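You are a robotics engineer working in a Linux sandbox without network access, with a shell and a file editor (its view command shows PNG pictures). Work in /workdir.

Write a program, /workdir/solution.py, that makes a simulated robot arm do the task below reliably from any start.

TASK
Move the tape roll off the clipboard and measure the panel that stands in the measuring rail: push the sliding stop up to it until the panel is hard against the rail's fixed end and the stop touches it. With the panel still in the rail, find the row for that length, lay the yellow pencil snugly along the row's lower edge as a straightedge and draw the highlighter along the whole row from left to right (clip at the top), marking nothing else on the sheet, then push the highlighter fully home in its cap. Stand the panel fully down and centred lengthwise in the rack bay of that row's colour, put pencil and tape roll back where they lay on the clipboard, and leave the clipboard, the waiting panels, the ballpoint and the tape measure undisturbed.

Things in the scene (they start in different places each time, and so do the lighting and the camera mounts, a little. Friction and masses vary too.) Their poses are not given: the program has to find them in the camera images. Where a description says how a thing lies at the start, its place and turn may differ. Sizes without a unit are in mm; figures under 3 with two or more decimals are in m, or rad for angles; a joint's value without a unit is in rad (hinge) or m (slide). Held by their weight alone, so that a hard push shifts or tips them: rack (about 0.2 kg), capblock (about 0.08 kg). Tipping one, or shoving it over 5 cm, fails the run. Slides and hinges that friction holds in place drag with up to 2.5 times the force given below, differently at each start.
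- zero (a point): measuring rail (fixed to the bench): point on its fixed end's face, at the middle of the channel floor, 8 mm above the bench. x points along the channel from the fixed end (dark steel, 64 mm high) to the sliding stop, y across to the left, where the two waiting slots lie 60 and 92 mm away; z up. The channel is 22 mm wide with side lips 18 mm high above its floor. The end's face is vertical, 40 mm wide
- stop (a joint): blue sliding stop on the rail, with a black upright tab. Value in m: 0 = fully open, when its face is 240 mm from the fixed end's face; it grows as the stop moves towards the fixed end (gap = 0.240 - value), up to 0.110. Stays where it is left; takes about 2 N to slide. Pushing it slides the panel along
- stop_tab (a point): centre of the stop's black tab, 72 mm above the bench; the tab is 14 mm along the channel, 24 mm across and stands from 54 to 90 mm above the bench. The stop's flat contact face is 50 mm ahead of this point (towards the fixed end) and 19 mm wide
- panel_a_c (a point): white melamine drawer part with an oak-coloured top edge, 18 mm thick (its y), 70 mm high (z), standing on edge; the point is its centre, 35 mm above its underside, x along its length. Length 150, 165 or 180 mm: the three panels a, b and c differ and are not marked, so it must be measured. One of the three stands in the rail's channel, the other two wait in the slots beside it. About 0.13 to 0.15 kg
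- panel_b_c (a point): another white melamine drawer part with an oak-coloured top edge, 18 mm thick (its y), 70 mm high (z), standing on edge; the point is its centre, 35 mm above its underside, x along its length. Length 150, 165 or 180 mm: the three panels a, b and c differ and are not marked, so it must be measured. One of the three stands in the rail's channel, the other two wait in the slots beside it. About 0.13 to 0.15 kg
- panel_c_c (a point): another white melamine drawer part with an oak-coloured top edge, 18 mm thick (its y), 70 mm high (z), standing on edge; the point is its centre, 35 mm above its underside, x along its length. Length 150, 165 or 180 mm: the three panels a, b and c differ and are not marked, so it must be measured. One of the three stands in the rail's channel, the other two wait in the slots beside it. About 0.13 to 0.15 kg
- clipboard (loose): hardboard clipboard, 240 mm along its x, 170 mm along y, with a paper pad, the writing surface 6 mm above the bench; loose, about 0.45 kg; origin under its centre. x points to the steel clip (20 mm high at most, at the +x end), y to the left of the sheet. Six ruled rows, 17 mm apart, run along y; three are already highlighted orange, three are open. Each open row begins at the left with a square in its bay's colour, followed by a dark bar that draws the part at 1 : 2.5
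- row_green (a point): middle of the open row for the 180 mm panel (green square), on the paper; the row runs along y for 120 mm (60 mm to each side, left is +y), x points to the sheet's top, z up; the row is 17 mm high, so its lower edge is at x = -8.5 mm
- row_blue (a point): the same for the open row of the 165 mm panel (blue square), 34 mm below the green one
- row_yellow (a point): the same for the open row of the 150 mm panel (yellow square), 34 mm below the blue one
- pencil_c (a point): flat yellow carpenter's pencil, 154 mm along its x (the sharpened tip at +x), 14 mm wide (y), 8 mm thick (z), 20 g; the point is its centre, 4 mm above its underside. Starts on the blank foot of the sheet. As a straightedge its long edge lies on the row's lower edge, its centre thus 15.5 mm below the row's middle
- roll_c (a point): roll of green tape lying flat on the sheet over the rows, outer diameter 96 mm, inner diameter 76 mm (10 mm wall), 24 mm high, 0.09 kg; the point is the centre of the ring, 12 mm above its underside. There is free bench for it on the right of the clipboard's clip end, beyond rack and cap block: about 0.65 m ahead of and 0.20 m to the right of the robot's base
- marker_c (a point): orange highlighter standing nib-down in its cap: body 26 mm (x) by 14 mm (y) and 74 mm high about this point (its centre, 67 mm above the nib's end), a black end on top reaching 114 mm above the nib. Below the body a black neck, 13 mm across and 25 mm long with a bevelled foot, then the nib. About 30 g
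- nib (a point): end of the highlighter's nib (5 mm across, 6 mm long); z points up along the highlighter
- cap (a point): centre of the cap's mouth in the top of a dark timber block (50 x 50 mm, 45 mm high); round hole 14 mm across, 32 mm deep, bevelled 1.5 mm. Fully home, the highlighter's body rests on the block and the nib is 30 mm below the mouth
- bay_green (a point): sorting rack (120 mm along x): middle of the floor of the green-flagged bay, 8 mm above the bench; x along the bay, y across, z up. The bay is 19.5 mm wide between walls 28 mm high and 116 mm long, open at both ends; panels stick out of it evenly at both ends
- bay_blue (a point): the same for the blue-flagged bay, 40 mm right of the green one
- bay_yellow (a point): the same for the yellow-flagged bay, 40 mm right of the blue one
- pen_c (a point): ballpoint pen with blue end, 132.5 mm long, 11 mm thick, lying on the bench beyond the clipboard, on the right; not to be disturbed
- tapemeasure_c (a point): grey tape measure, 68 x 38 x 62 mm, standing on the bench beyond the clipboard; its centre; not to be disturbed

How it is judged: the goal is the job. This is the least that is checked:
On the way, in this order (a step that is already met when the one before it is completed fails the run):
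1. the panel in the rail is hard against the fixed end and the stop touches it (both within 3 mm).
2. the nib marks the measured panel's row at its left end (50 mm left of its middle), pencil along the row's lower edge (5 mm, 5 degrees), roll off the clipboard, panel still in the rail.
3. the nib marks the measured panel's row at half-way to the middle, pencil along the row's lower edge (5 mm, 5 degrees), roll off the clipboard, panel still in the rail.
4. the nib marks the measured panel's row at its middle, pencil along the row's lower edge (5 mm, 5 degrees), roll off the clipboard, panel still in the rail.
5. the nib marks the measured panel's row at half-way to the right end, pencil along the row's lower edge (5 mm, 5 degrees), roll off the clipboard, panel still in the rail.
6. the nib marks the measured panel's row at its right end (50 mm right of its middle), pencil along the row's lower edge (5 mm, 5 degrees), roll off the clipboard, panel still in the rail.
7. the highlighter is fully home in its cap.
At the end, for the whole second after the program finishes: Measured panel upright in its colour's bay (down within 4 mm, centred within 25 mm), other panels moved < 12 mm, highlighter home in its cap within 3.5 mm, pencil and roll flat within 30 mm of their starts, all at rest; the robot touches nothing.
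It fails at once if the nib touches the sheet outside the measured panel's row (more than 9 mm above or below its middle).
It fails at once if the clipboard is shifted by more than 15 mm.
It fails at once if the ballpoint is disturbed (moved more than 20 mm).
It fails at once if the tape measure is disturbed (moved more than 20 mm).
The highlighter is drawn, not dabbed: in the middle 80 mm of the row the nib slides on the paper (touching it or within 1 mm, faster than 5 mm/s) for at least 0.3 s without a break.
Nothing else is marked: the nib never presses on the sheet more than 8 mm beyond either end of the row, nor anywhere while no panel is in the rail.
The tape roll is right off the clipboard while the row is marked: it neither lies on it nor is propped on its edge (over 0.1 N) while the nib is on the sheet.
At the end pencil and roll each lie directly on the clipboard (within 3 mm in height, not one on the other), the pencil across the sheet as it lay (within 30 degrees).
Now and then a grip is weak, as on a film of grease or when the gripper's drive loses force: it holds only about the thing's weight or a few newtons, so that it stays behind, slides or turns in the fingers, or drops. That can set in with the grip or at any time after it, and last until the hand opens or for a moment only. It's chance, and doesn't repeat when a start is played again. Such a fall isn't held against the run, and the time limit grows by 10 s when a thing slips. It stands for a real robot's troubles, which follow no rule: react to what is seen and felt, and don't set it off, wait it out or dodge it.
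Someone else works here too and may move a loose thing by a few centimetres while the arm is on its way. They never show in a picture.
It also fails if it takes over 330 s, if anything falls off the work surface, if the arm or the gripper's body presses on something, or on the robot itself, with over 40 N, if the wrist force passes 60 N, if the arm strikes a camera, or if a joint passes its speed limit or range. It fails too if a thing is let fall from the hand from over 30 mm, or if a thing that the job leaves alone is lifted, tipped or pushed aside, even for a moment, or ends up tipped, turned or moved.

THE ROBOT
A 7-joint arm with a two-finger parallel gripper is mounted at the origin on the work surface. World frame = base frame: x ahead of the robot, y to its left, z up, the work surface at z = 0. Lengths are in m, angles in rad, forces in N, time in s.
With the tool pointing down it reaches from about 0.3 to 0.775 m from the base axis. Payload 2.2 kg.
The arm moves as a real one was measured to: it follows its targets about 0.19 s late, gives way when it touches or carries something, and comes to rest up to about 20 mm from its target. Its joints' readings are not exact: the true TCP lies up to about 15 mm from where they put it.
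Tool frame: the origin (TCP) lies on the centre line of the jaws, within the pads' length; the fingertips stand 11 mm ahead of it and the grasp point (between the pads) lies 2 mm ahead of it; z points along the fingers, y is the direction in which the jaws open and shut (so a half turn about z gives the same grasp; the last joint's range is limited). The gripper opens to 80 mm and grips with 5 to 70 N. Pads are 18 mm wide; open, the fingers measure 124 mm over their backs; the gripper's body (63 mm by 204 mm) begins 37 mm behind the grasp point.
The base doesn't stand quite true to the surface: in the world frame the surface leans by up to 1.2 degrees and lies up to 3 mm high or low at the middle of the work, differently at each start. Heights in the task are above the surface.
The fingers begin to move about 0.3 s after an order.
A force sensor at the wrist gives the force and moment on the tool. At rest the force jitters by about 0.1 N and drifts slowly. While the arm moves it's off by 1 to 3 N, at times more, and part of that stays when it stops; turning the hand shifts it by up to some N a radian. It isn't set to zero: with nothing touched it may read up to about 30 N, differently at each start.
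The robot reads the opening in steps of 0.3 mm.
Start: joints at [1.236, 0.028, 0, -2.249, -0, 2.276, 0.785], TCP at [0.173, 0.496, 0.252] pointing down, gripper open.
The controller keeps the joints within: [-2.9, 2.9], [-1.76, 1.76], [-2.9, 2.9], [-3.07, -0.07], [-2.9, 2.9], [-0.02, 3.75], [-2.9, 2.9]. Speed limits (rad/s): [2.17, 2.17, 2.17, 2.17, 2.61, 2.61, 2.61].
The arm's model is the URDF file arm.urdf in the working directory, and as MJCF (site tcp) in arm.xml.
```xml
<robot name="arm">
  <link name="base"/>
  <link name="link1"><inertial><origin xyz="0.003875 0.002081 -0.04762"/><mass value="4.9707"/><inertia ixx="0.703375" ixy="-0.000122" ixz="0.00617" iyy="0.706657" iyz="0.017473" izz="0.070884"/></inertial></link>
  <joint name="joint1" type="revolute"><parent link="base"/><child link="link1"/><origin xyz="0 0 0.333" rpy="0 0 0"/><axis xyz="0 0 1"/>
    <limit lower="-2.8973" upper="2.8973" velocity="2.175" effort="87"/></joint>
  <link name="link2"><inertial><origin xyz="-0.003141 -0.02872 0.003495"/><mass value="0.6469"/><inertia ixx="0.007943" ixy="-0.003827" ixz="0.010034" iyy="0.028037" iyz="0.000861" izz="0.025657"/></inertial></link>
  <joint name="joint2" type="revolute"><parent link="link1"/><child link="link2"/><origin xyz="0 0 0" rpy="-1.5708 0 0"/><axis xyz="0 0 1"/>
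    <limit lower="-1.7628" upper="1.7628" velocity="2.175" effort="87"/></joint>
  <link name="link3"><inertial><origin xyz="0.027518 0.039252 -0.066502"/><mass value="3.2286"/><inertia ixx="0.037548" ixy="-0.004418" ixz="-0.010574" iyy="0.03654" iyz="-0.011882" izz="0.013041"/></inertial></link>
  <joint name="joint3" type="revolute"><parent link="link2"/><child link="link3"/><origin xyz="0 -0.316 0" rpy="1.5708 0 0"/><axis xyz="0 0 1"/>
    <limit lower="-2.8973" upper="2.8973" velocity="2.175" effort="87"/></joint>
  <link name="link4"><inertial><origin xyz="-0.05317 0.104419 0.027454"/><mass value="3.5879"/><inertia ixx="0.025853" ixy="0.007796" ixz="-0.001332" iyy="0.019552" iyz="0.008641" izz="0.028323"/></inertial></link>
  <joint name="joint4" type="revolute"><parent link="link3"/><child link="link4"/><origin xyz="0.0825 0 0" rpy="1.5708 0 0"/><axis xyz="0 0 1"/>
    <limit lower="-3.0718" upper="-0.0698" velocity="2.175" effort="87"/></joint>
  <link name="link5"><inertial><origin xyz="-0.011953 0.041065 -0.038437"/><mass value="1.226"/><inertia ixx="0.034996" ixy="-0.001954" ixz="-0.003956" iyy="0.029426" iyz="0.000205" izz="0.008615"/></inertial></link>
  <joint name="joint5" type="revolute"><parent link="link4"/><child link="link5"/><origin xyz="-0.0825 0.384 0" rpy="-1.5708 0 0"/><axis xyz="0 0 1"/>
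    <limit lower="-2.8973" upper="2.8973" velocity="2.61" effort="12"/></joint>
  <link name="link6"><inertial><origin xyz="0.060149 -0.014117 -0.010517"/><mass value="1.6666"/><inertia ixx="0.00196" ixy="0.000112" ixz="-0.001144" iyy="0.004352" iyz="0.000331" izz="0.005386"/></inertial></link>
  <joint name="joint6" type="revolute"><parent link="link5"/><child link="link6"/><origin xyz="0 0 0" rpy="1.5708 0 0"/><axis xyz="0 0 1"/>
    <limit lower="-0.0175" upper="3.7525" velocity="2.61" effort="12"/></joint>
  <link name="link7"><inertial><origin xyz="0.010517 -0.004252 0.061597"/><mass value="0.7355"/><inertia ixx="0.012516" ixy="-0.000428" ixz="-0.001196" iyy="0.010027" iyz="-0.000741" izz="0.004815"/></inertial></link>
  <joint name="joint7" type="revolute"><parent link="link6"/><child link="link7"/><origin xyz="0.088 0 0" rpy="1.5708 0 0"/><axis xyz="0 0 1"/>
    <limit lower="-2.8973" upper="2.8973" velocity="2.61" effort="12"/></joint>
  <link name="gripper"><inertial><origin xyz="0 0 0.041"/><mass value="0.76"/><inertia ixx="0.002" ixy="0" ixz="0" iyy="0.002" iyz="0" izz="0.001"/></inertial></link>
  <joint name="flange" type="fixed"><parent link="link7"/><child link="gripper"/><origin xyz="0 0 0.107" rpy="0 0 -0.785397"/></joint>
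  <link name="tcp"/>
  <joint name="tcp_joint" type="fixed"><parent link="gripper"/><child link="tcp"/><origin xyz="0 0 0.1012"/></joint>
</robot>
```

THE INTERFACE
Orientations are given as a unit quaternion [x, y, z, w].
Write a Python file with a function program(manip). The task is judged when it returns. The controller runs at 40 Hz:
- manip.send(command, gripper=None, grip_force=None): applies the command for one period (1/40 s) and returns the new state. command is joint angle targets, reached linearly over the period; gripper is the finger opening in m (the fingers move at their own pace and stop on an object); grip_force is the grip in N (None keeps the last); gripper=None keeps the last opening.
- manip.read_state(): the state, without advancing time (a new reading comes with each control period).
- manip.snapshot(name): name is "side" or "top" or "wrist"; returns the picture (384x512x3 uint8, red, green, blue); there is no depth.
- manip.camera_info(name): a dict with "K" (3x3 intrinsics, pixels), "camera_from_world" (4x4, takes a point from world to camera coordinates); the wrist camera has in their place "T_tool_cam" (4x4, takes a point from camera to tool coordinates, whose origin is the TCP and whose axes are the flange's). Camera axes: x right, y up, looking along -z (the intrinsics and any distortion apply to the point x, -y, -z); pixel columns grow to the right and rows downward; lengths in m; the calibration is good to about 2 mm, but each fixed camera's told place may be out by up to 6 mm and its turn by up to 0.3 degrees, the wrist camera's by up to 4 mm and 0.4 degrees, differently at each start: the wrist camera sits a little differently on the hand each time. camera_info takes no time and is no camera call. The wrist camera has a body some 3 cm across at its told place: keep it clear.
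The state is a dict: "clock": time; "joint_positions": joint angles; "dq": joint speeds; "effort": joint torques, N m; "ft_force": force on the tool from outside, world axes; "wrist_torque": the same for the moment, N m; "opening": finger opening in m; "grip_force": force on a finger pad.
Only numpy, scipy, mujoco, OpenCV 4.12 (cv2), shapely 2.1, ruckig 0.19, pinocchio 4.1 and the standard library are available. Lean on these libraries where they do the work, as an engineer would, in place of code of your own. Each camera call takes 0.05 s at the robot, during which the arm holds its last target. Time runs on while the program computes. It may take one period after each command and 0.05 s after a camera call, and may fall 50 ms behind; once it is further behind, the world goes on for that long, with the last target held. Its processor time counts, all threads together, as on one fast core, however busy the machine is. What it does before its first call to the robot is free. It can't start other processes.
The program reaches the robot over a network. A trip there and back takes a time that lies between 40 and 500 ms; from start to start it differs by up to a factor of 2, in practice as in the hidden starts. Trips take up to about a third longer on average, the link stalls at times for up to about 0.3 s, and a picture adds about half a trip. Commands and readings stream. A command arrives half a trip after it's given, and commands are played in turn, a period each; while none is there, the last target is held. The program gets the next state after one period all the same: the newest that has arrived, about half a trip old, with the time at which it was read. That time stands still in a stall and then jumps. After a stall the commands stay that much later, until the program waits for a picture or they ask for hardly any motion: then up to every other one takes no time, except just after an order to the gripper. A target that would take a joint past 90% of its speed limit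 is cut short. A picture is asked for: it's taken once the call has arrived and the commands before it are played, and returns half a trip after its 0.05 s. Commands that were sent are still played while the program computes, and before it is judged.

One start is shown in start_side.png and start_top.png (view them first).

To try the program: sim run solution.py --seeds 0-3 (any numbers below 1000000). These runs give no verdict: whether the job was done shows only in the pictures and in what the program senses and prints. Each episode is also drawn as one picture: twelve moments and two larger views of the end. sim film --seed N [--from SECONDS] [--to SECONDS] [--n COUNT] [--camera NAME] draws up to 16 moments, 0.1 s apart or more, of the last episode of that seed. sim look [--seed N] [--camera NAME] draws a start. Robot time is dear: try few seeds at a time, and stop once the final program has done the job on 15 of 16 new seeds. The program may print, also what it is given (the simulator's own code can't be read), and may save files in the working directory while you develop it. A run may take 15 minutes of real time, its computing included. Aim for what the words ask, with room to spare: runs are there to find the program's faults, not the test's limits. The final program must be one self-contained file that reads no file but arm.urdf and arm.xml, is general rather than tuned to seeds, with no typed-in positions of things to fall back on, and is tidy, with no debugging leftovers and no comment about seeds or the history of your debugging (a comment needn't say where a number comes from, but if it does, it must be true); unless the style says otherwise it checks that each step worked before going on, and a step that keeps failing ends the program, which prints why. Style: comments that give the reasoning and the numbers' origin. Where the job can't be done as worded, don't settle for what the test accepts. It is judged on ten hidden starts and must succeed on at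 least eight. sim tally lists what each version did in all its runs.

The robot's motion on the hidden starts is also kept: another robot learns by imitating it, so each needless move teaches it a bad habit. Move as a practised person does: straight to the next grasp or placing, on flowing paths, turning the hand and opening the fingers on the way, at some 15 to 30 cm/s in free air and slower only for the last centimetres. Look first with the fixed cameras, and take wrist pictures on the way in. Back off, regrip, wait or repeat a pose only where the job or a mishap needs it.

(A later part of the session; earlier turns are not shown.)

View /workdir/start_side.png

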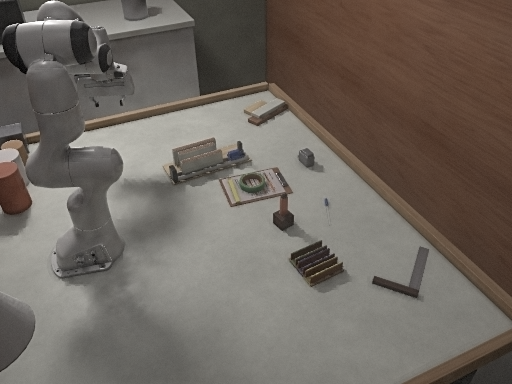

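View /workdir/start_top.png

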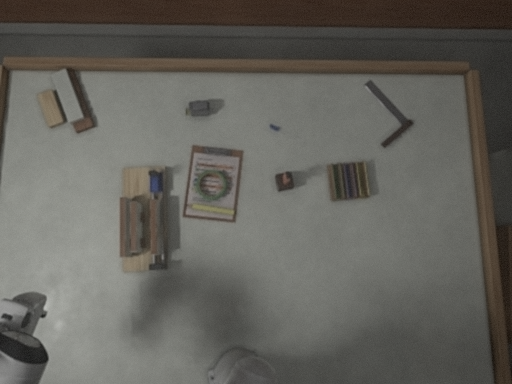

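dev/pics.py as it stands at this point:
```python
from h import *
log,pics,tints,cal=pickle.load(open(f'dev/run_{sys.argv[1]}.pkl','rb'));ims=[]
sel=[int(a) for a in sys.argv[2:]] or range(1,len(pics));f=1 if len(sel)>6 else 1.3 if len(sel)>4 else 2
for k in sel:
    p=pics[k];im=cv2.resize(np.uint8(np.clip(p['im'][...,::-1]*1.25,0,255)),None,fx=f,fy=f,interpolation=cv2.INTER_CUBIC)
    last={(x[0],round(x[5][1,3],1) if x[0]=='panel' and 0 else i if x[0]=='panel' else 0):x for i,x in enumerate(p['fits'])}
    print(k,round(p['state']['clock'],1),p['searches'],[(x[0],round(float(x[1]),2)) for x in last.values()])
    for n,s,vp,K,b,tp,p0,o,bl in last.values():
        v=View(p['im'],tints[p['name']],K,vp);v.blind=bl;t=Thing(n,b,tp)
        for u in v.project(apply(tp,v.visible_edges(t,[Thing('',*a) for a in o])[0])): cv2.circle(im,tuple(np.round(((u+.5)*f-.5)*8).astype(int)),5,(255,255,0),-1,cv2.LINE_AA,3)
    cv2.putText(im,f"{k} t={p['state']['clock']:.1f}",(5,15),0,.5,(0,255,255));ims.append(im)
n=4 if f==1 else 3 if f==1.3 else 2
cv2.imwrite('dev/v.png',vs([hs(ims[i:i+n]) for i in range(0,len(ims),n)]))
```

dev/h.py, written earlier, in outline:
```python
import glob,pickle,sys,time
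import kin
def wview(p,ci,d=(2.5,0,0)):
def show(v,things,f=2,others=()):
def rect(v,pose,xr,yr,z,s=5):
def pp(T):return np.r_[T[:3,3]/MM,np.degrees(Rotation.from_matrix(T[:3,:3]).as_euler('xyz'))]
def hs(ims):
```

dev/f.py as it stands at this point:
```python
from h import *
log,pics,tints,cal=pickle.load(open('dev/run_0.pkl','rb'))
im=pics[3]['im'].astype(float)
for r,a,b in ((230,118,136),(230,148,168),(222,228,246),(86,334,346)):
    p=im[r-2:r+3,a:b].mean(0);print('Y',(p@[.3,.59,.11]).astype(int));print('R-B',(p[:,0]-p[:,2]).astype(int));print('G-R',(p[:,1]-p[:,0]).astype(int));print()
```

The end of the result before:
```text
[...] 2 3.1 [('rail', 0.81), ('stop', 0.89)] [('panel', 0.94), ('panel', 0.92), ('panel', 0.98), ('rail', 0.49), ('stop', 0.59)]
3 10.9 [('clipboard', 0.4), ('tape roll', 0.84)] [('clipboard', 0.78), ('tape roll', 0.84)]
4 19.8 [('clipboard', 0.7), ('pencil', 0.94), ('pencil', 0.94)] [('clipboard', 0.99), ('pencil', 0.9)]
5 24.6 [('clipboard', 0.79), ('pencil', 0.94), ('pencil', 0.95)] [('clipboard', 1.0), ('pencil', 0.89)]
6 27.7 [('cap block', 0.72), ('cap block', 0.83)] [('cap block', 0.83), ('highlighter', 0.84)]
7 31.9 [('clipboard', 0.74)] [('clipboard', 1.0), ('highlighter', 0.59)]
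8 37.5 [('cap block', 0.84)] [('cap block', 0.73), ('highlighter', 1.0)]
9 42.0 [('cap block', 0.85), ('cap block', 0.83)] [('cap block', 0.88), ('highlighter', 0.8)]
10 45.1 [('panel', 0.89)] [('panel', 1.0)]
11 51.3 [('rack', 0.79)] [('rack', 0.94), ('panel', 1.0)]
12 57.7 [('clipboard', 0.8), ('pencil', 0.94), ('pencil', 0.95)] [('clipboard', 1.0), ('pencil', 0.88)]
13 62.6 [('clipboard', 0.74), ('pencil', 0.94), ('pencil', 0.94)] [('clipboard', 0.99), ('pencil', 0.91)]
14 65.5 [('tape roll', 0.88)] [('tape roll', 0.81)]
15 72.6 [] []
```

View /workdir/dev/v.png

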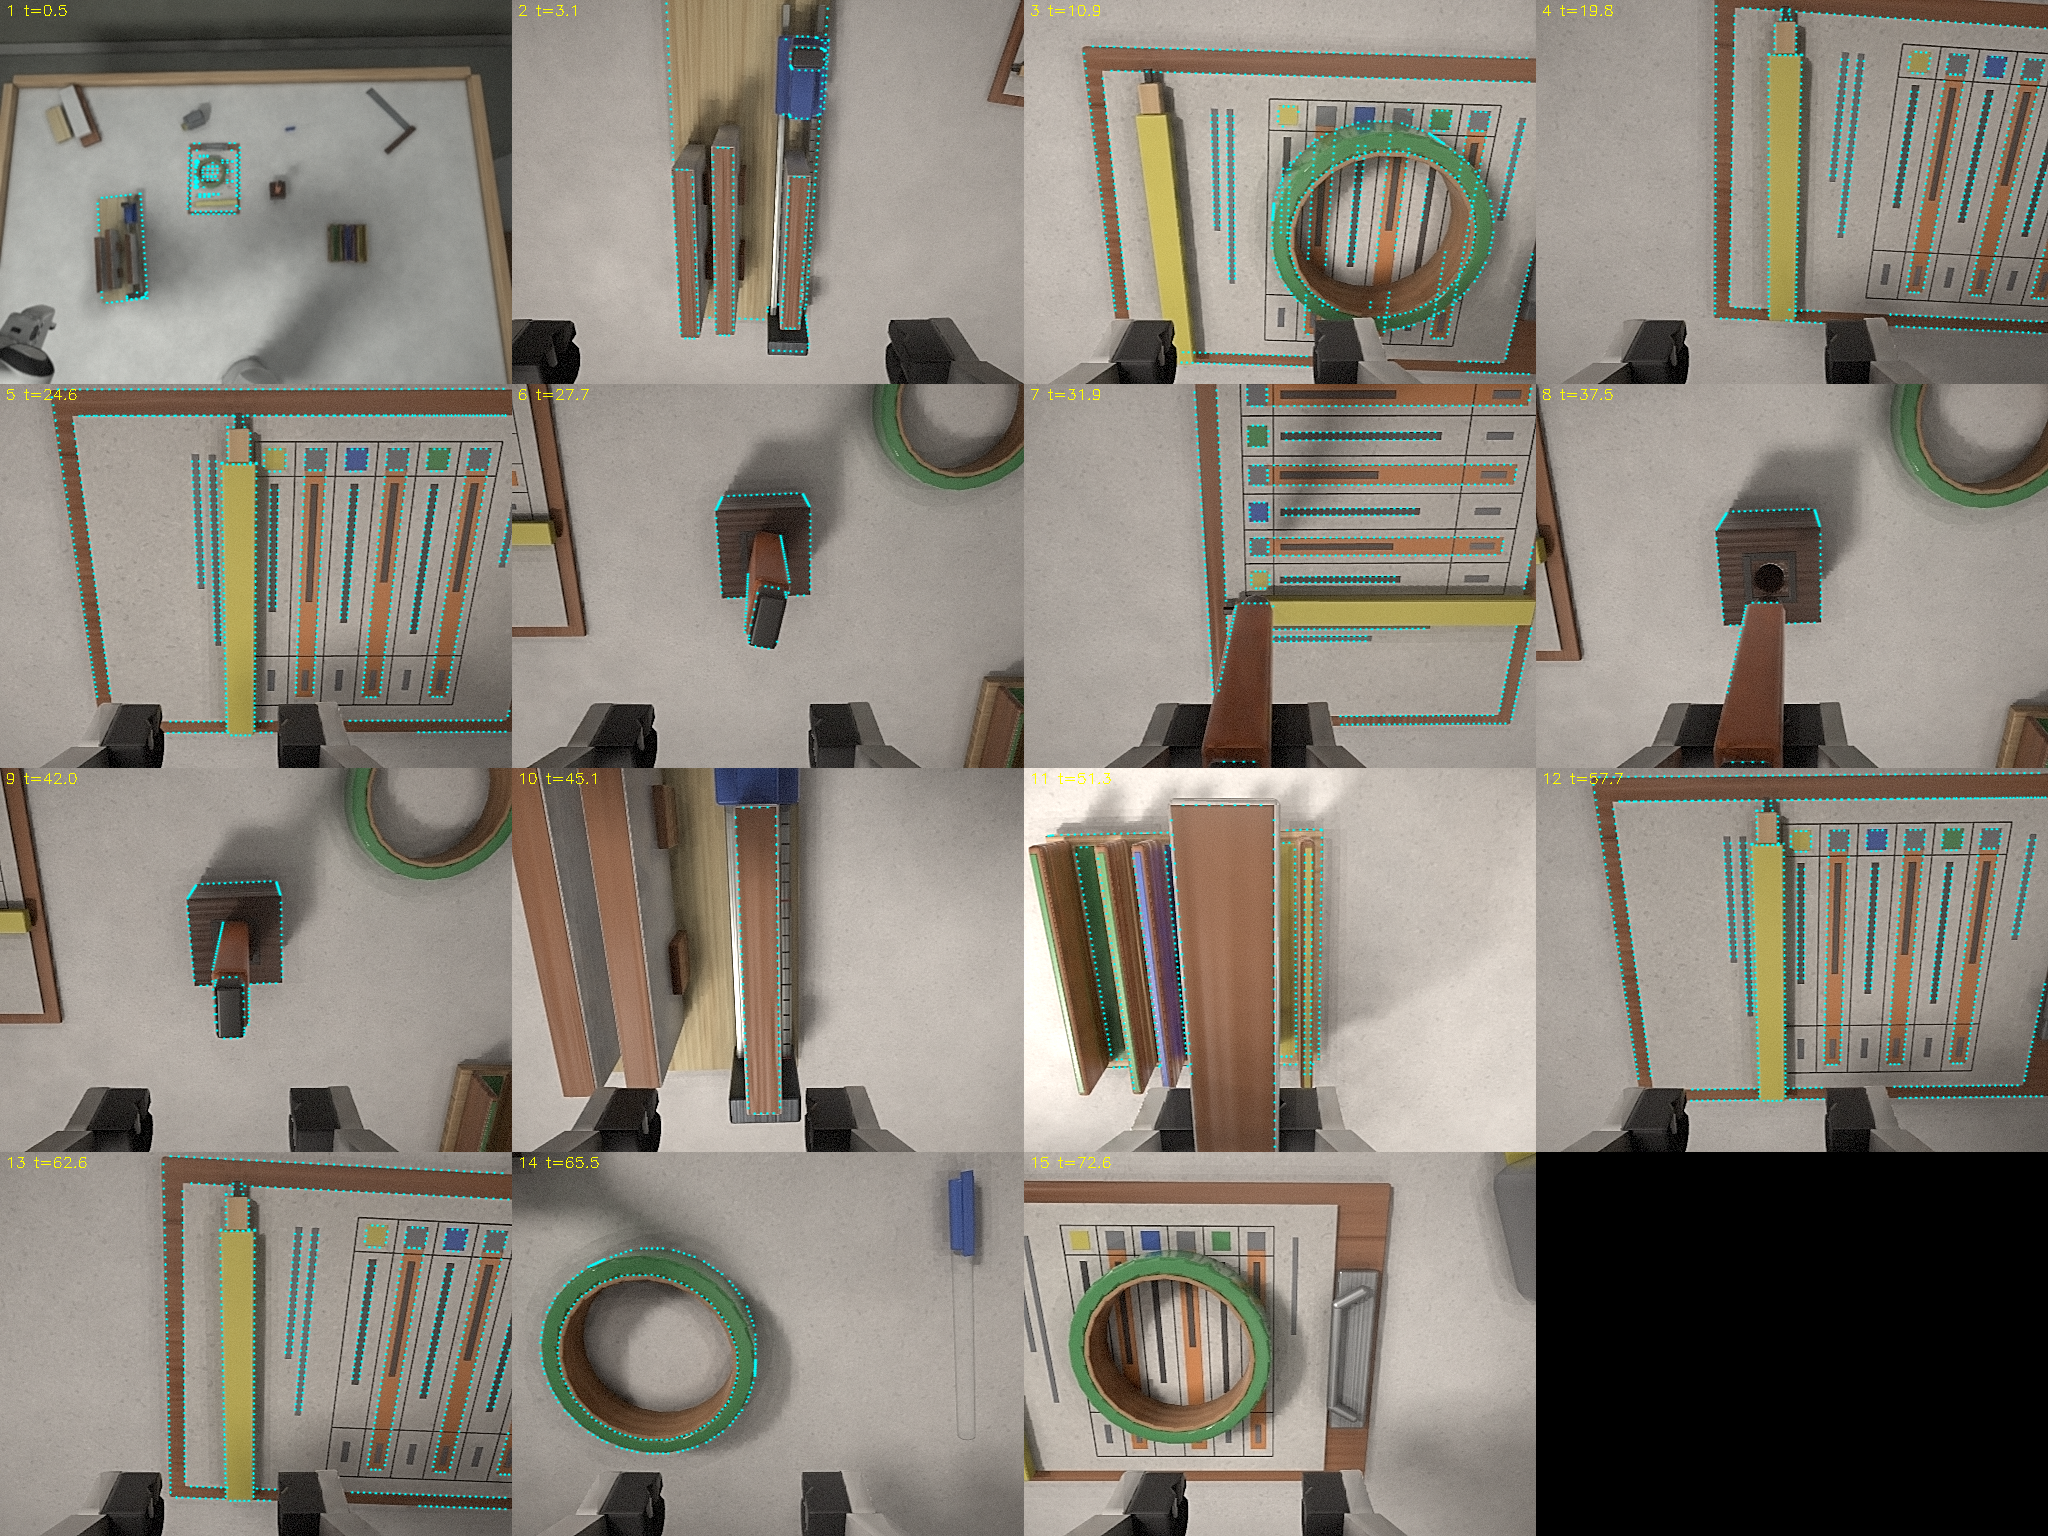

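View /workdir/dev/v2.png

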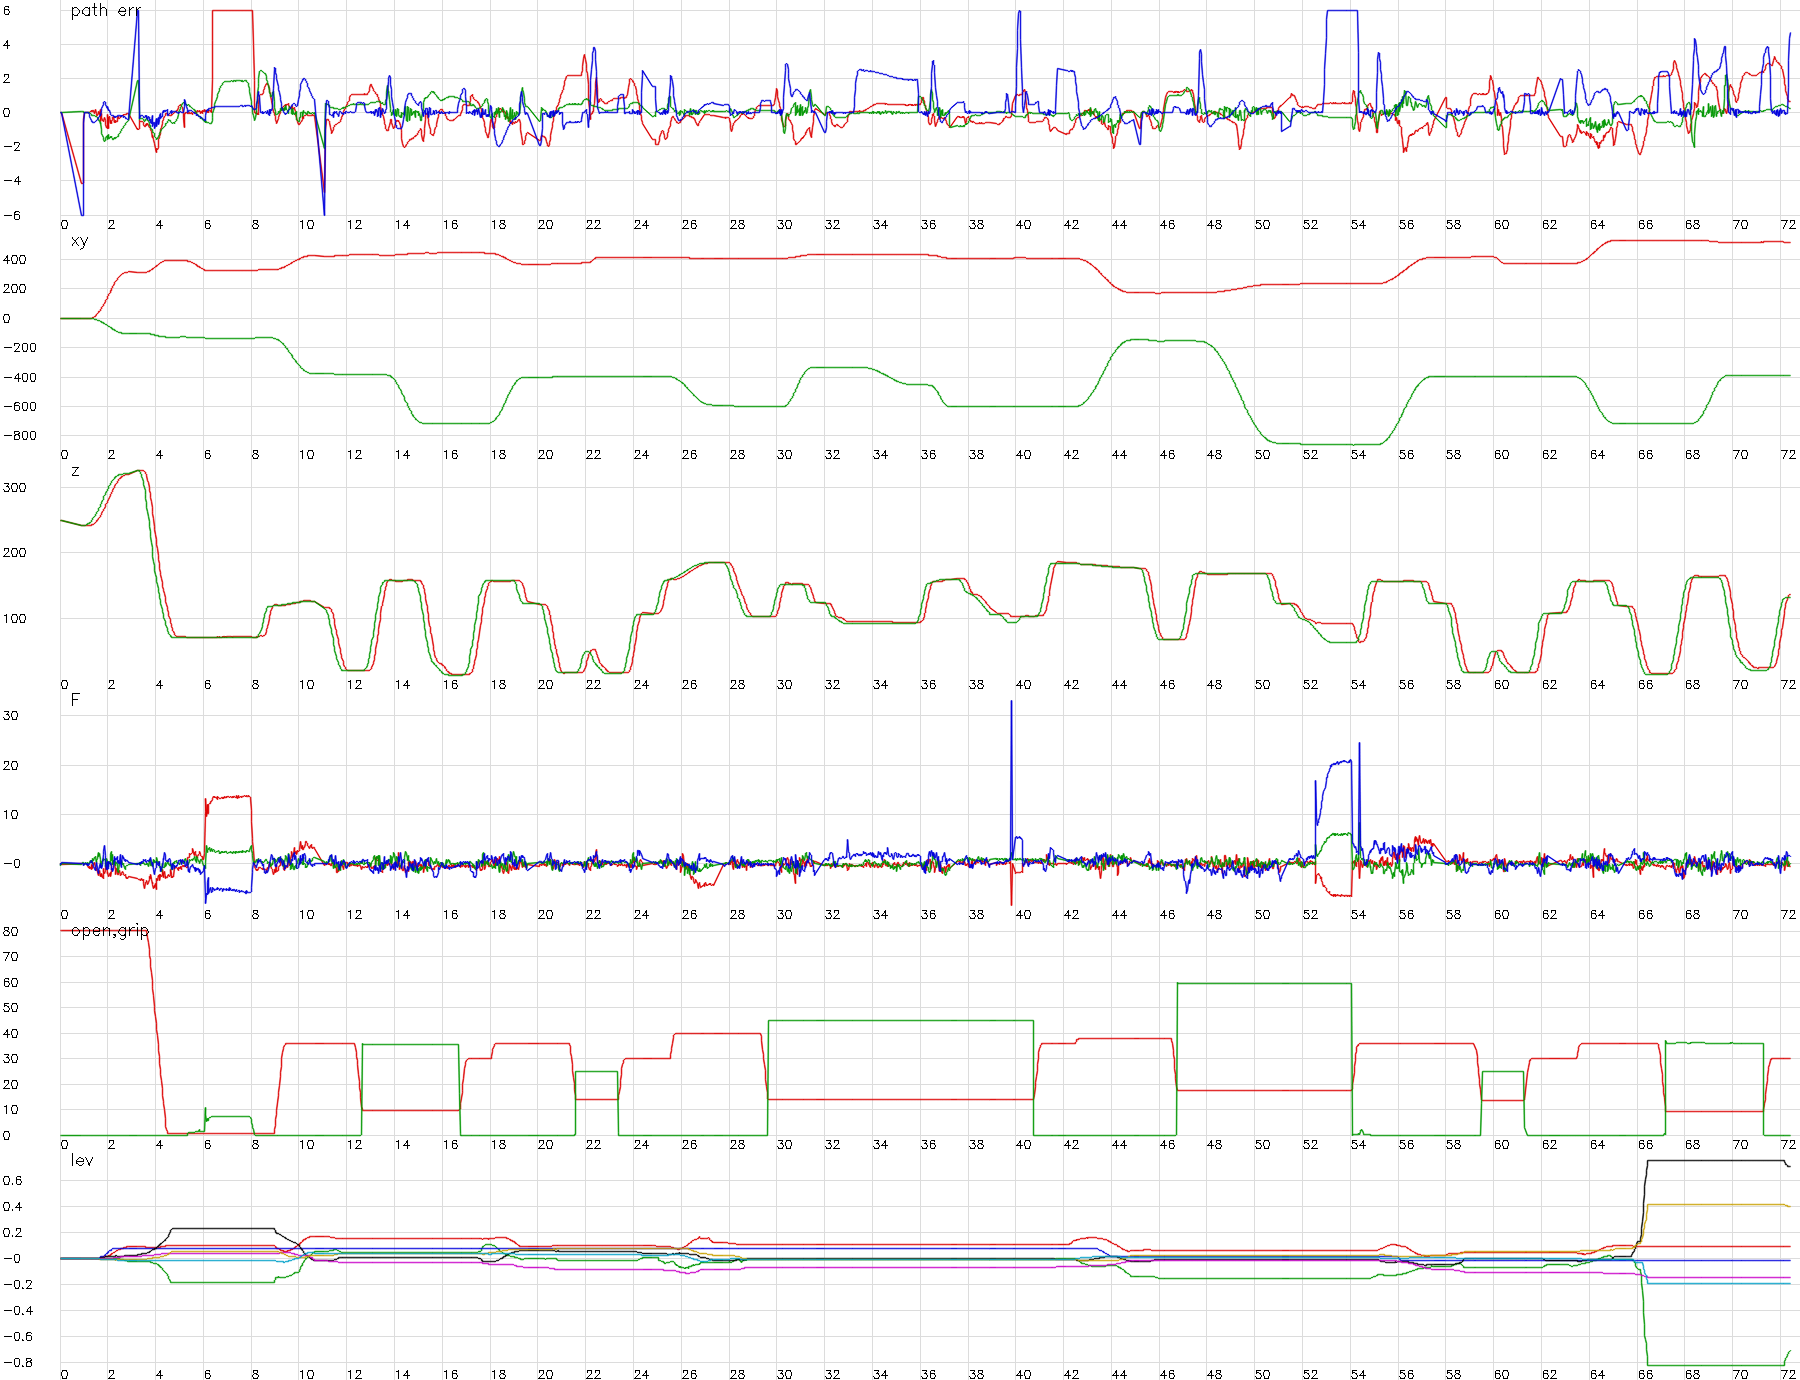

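```bash
cd /workdir; python3 dev/pics.py 2 3 4 5 6 7 8; cp dev/v.png dev/v3.png; cat > dev/f.py <<'E'
from h import *
log,pics,tints,cal=pickle.load(open('dev/run_1.pkl','rb'))
class Fk:
    def read_state(s):return dict(joint_positions=np.zeros(7),ft_force=np.zeros(3))
A=Arm(Fk());lean=np.radians(cal[20:22]);A.gravity=9.81*np.array([-lean[1],lean[0],-1])
for i,l in enumerate(log):
    s=l[1];o=log[i-1][1]
    if 65.6<s['clock']<66.9 and s['clock']>o['clock'] and i%2:
        q=s['joint_positions'];print(round(s['clock'],2),pp(l[3])[:3].round(0),s['dq'][[1,3,5]],((s['effort']+o['effort'])/2-A.load_torque(q)-A.rigid_torque(q,A.gravity,s['dq'],.9*(s['dq']-o['dq'])/(s['clock']-o['clock']))-A.BIAS-A.FRICTION*np.sign(s['dq']))[[1,3,5,6]],s['ft_force']-l[4],q[[1,3,5]])
E
python3 dev/f.py; python3 dev/pics.py 1 11 2
```

View /workdir/dev/v3.png

View /workdir/dev/v.png

```text
3 10.6 [('clipboard', 0.72), ('tape roll', 0.85)] [('clipboard', 0.95), ('tape roll', 0.88)]
4 19.5 [('clipboard', 0.82), ('pencil', 0.93), ('pencil', 0.96)] [('clipboard', 0.98), ('pencil', 0.89)]
5 24.7 [('clipboard', 0.83), ('pencil', 0.95), ('pencil', 0.97)] [('clipboard', 0.99), ('pencil', 1.0)]
6 26.3 [('clipboard', 0.82), ('pencil', 0.96), ('pencil', 0.96)] [('clipboard', 0.98), ('pencil', 0.94)]
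7 34.3 [('clipboard', 0.78), ('pencil', 0.91), ('pencil', 0.91)] [('clipboard', 0.99), ('pencil', 0.93)]
8 39.7 [('clipboard', 0.82), ('pencil', 0.92), ('pencil', 0.92)] [('clipboard', 0.97), ('pencil', 0.97)]
65.64 [ 702. -219.  119.] [0. 0. 0.] [-0.52 -1.43  0.12  0.02] [-0.14  0.54  1.1 ] [ 0.84 -1.34  2.19]
65.7 [ 702. -219.  119.] [-0. -0.  0.] [1.97 0.41 0.11 0.02] [-0.39  0.46  0.97] [ 0.84 -1.34  2.19]
65.75 [ 702. -219.  119.] [-0.   -0.01  0.  ] [2.48 0.24 0.13 0.03] [-0.12  0.39  1.41] [ 0.84 -1.34  2.19]
65.79 [ 702. -219.  118.] [ 0.02 -0.02  0.03] [-0.33  0.62  0.28 -1.04] [0.08 0.04 1.84] [ 0.84 -1.34  2.19]
65.84 [ 701. -219.  116.] [ 0.07 -0.04  0.1 ] [-0.71  1.09  0.54 -1.05] [-0.89  0.44  2.8 ] [ 0.84 -1.34  2.2 ]
65.9 [ 701. -219.  111.] [ 0.14 -0.05  0.2 ] [-1.53  1.8   0.74 -1.07] [ 0.37 -0.31  1.95] [ 0.85 -1.35  2.2 ]
65.95 [ 701. -219.  105.] [ 0.22 -0.04  0.27] [-1.85  2.12  0.78 -1.07] [ 0.94 -1.1   2.18] [ 0.86 -1.35  2.22]
65.98 [ 700. -219.   99.] [ 0.25 -0.03  0.27] [-1.31  1.68  0.59 -1.06] [-0.06 -1.35  1.95] [ 0.86 -1.35  2.23]
66.05 [ 700. -218.   87.] [0.29 0.   0.3 ] [-0.4   0.04  0.36  0.02] [-0.81 -1.14  1.03] [ 0.88 -1.35  2.24]
66.08 [ 700. -218.   81.] [0.3  0.01 0.3 ] [-0.03  0.47  0.21 -1.08] [-0.76 -0.28  1.77] [ 0.89 -1.35  2.25]
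66.15 [ 700. -218.   68.] [0.31 0.07 0.26] [-1.09  1.42  0.45 -1.09] [-1.39 -0.19  1.1 ] [ 0.91 -1.35  2.27]
66.19 [ 700. -218.   61.] [0.32 0.09 0.25] [-2.76  2.46  0.84 -1.07] [-0.51 -0.01  0.66] [ 0.93 -1.34  2.28]
66.25 [ 700. -218.   51.] [0.32 0.11 0.23] [-4.06  3.42  1.24 -1.08] [-0.36  0.44  0.87] [ 0.94 -1.34  2.3 ]
66.29 [ 700. -218.   44.] [0.31 0.13 0.21] [-6.09  4.6   1.68 -1.07] [-0.51  0.81  1.37] [ 0.96 -1.33  2.31]
66.34 [ 700. -218.   37.] [0.28 0.14 0.17] [-6.77  4.92  1.88 -1.08] [0.76 0.01 2.27] [ 0.97 -1.33  2.31]
66.4 [ 701. -218.   30.] [0.24 0.14 0.13] [-7.55  5.33  2.04 -1.09] [ 0.54 -0.11  1.77] [ 0.99 -1.32  2.32]
66.44 [ 701. -219.   25.] [0.22 0.14 0.12] [-8.07  5.48  2.06 -1.08] [ 1.17 -0.    2.  ] [ 1.   -1.31  2.33]
66.5 [ 702. -219.   21.] [0.17 0.11 0.1 ] [-6.5   4.47  1.7  -1.08] [ 0.68 -0.58  1.58] [ 1.01 -1.3   2.33]
66.58 [ 703. -219.   17.] [0.06 0.05 0.04] [-3.53  2.46  0.92 -0.02] [0.03 0.28 0.97] [ 1.02 -1.3   2.34]
66.65 [ 703. -219.   17.] [-0.01  0.01  0.  ] [ 1.64  0.63  0.29 -0.01] [-0.22  0.41  0.87] [ 1.02 -1.3   2.34]
66.7 [ 704. -219.   17.] [-0.    0.01  0.01] [2.09 0.29 0.18 0.  ] [-0.37  0.33  0.98] [ 1.02 -1.29  2.34]
66.74 [ 704. -219.   17.] [0.   0.   0.01] [-0.15  0.22  0.16  0.01] [-0.2   0.52  1.31] [ 1.02 -1.29  2.34]
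66.8 [ 704. -220.   17.] [0. 0. 0.] [-0.03  0.18  0.17  0.01] [-0.54  0.43  0.94] [ 1.02 -1.29  2.34]
66.85 [ 704. -220.   17.] [0. 0. 0.] [-0.17  0.22  0.17  0.  ] [-0.2   0.23  0.92] [ 1.02 -1.29  2.34]
11 51.3 [('rack', 0.79)] [('rack', 0.94), ('panel', 1.0)]
2 3.1 [('rail', 0.81), ('stop', 0.89)] [('panel', 0.94), ('panel', 0.92), ('panel', 0.98), ('rail', 0.49), ('stop', 0.59)]
```

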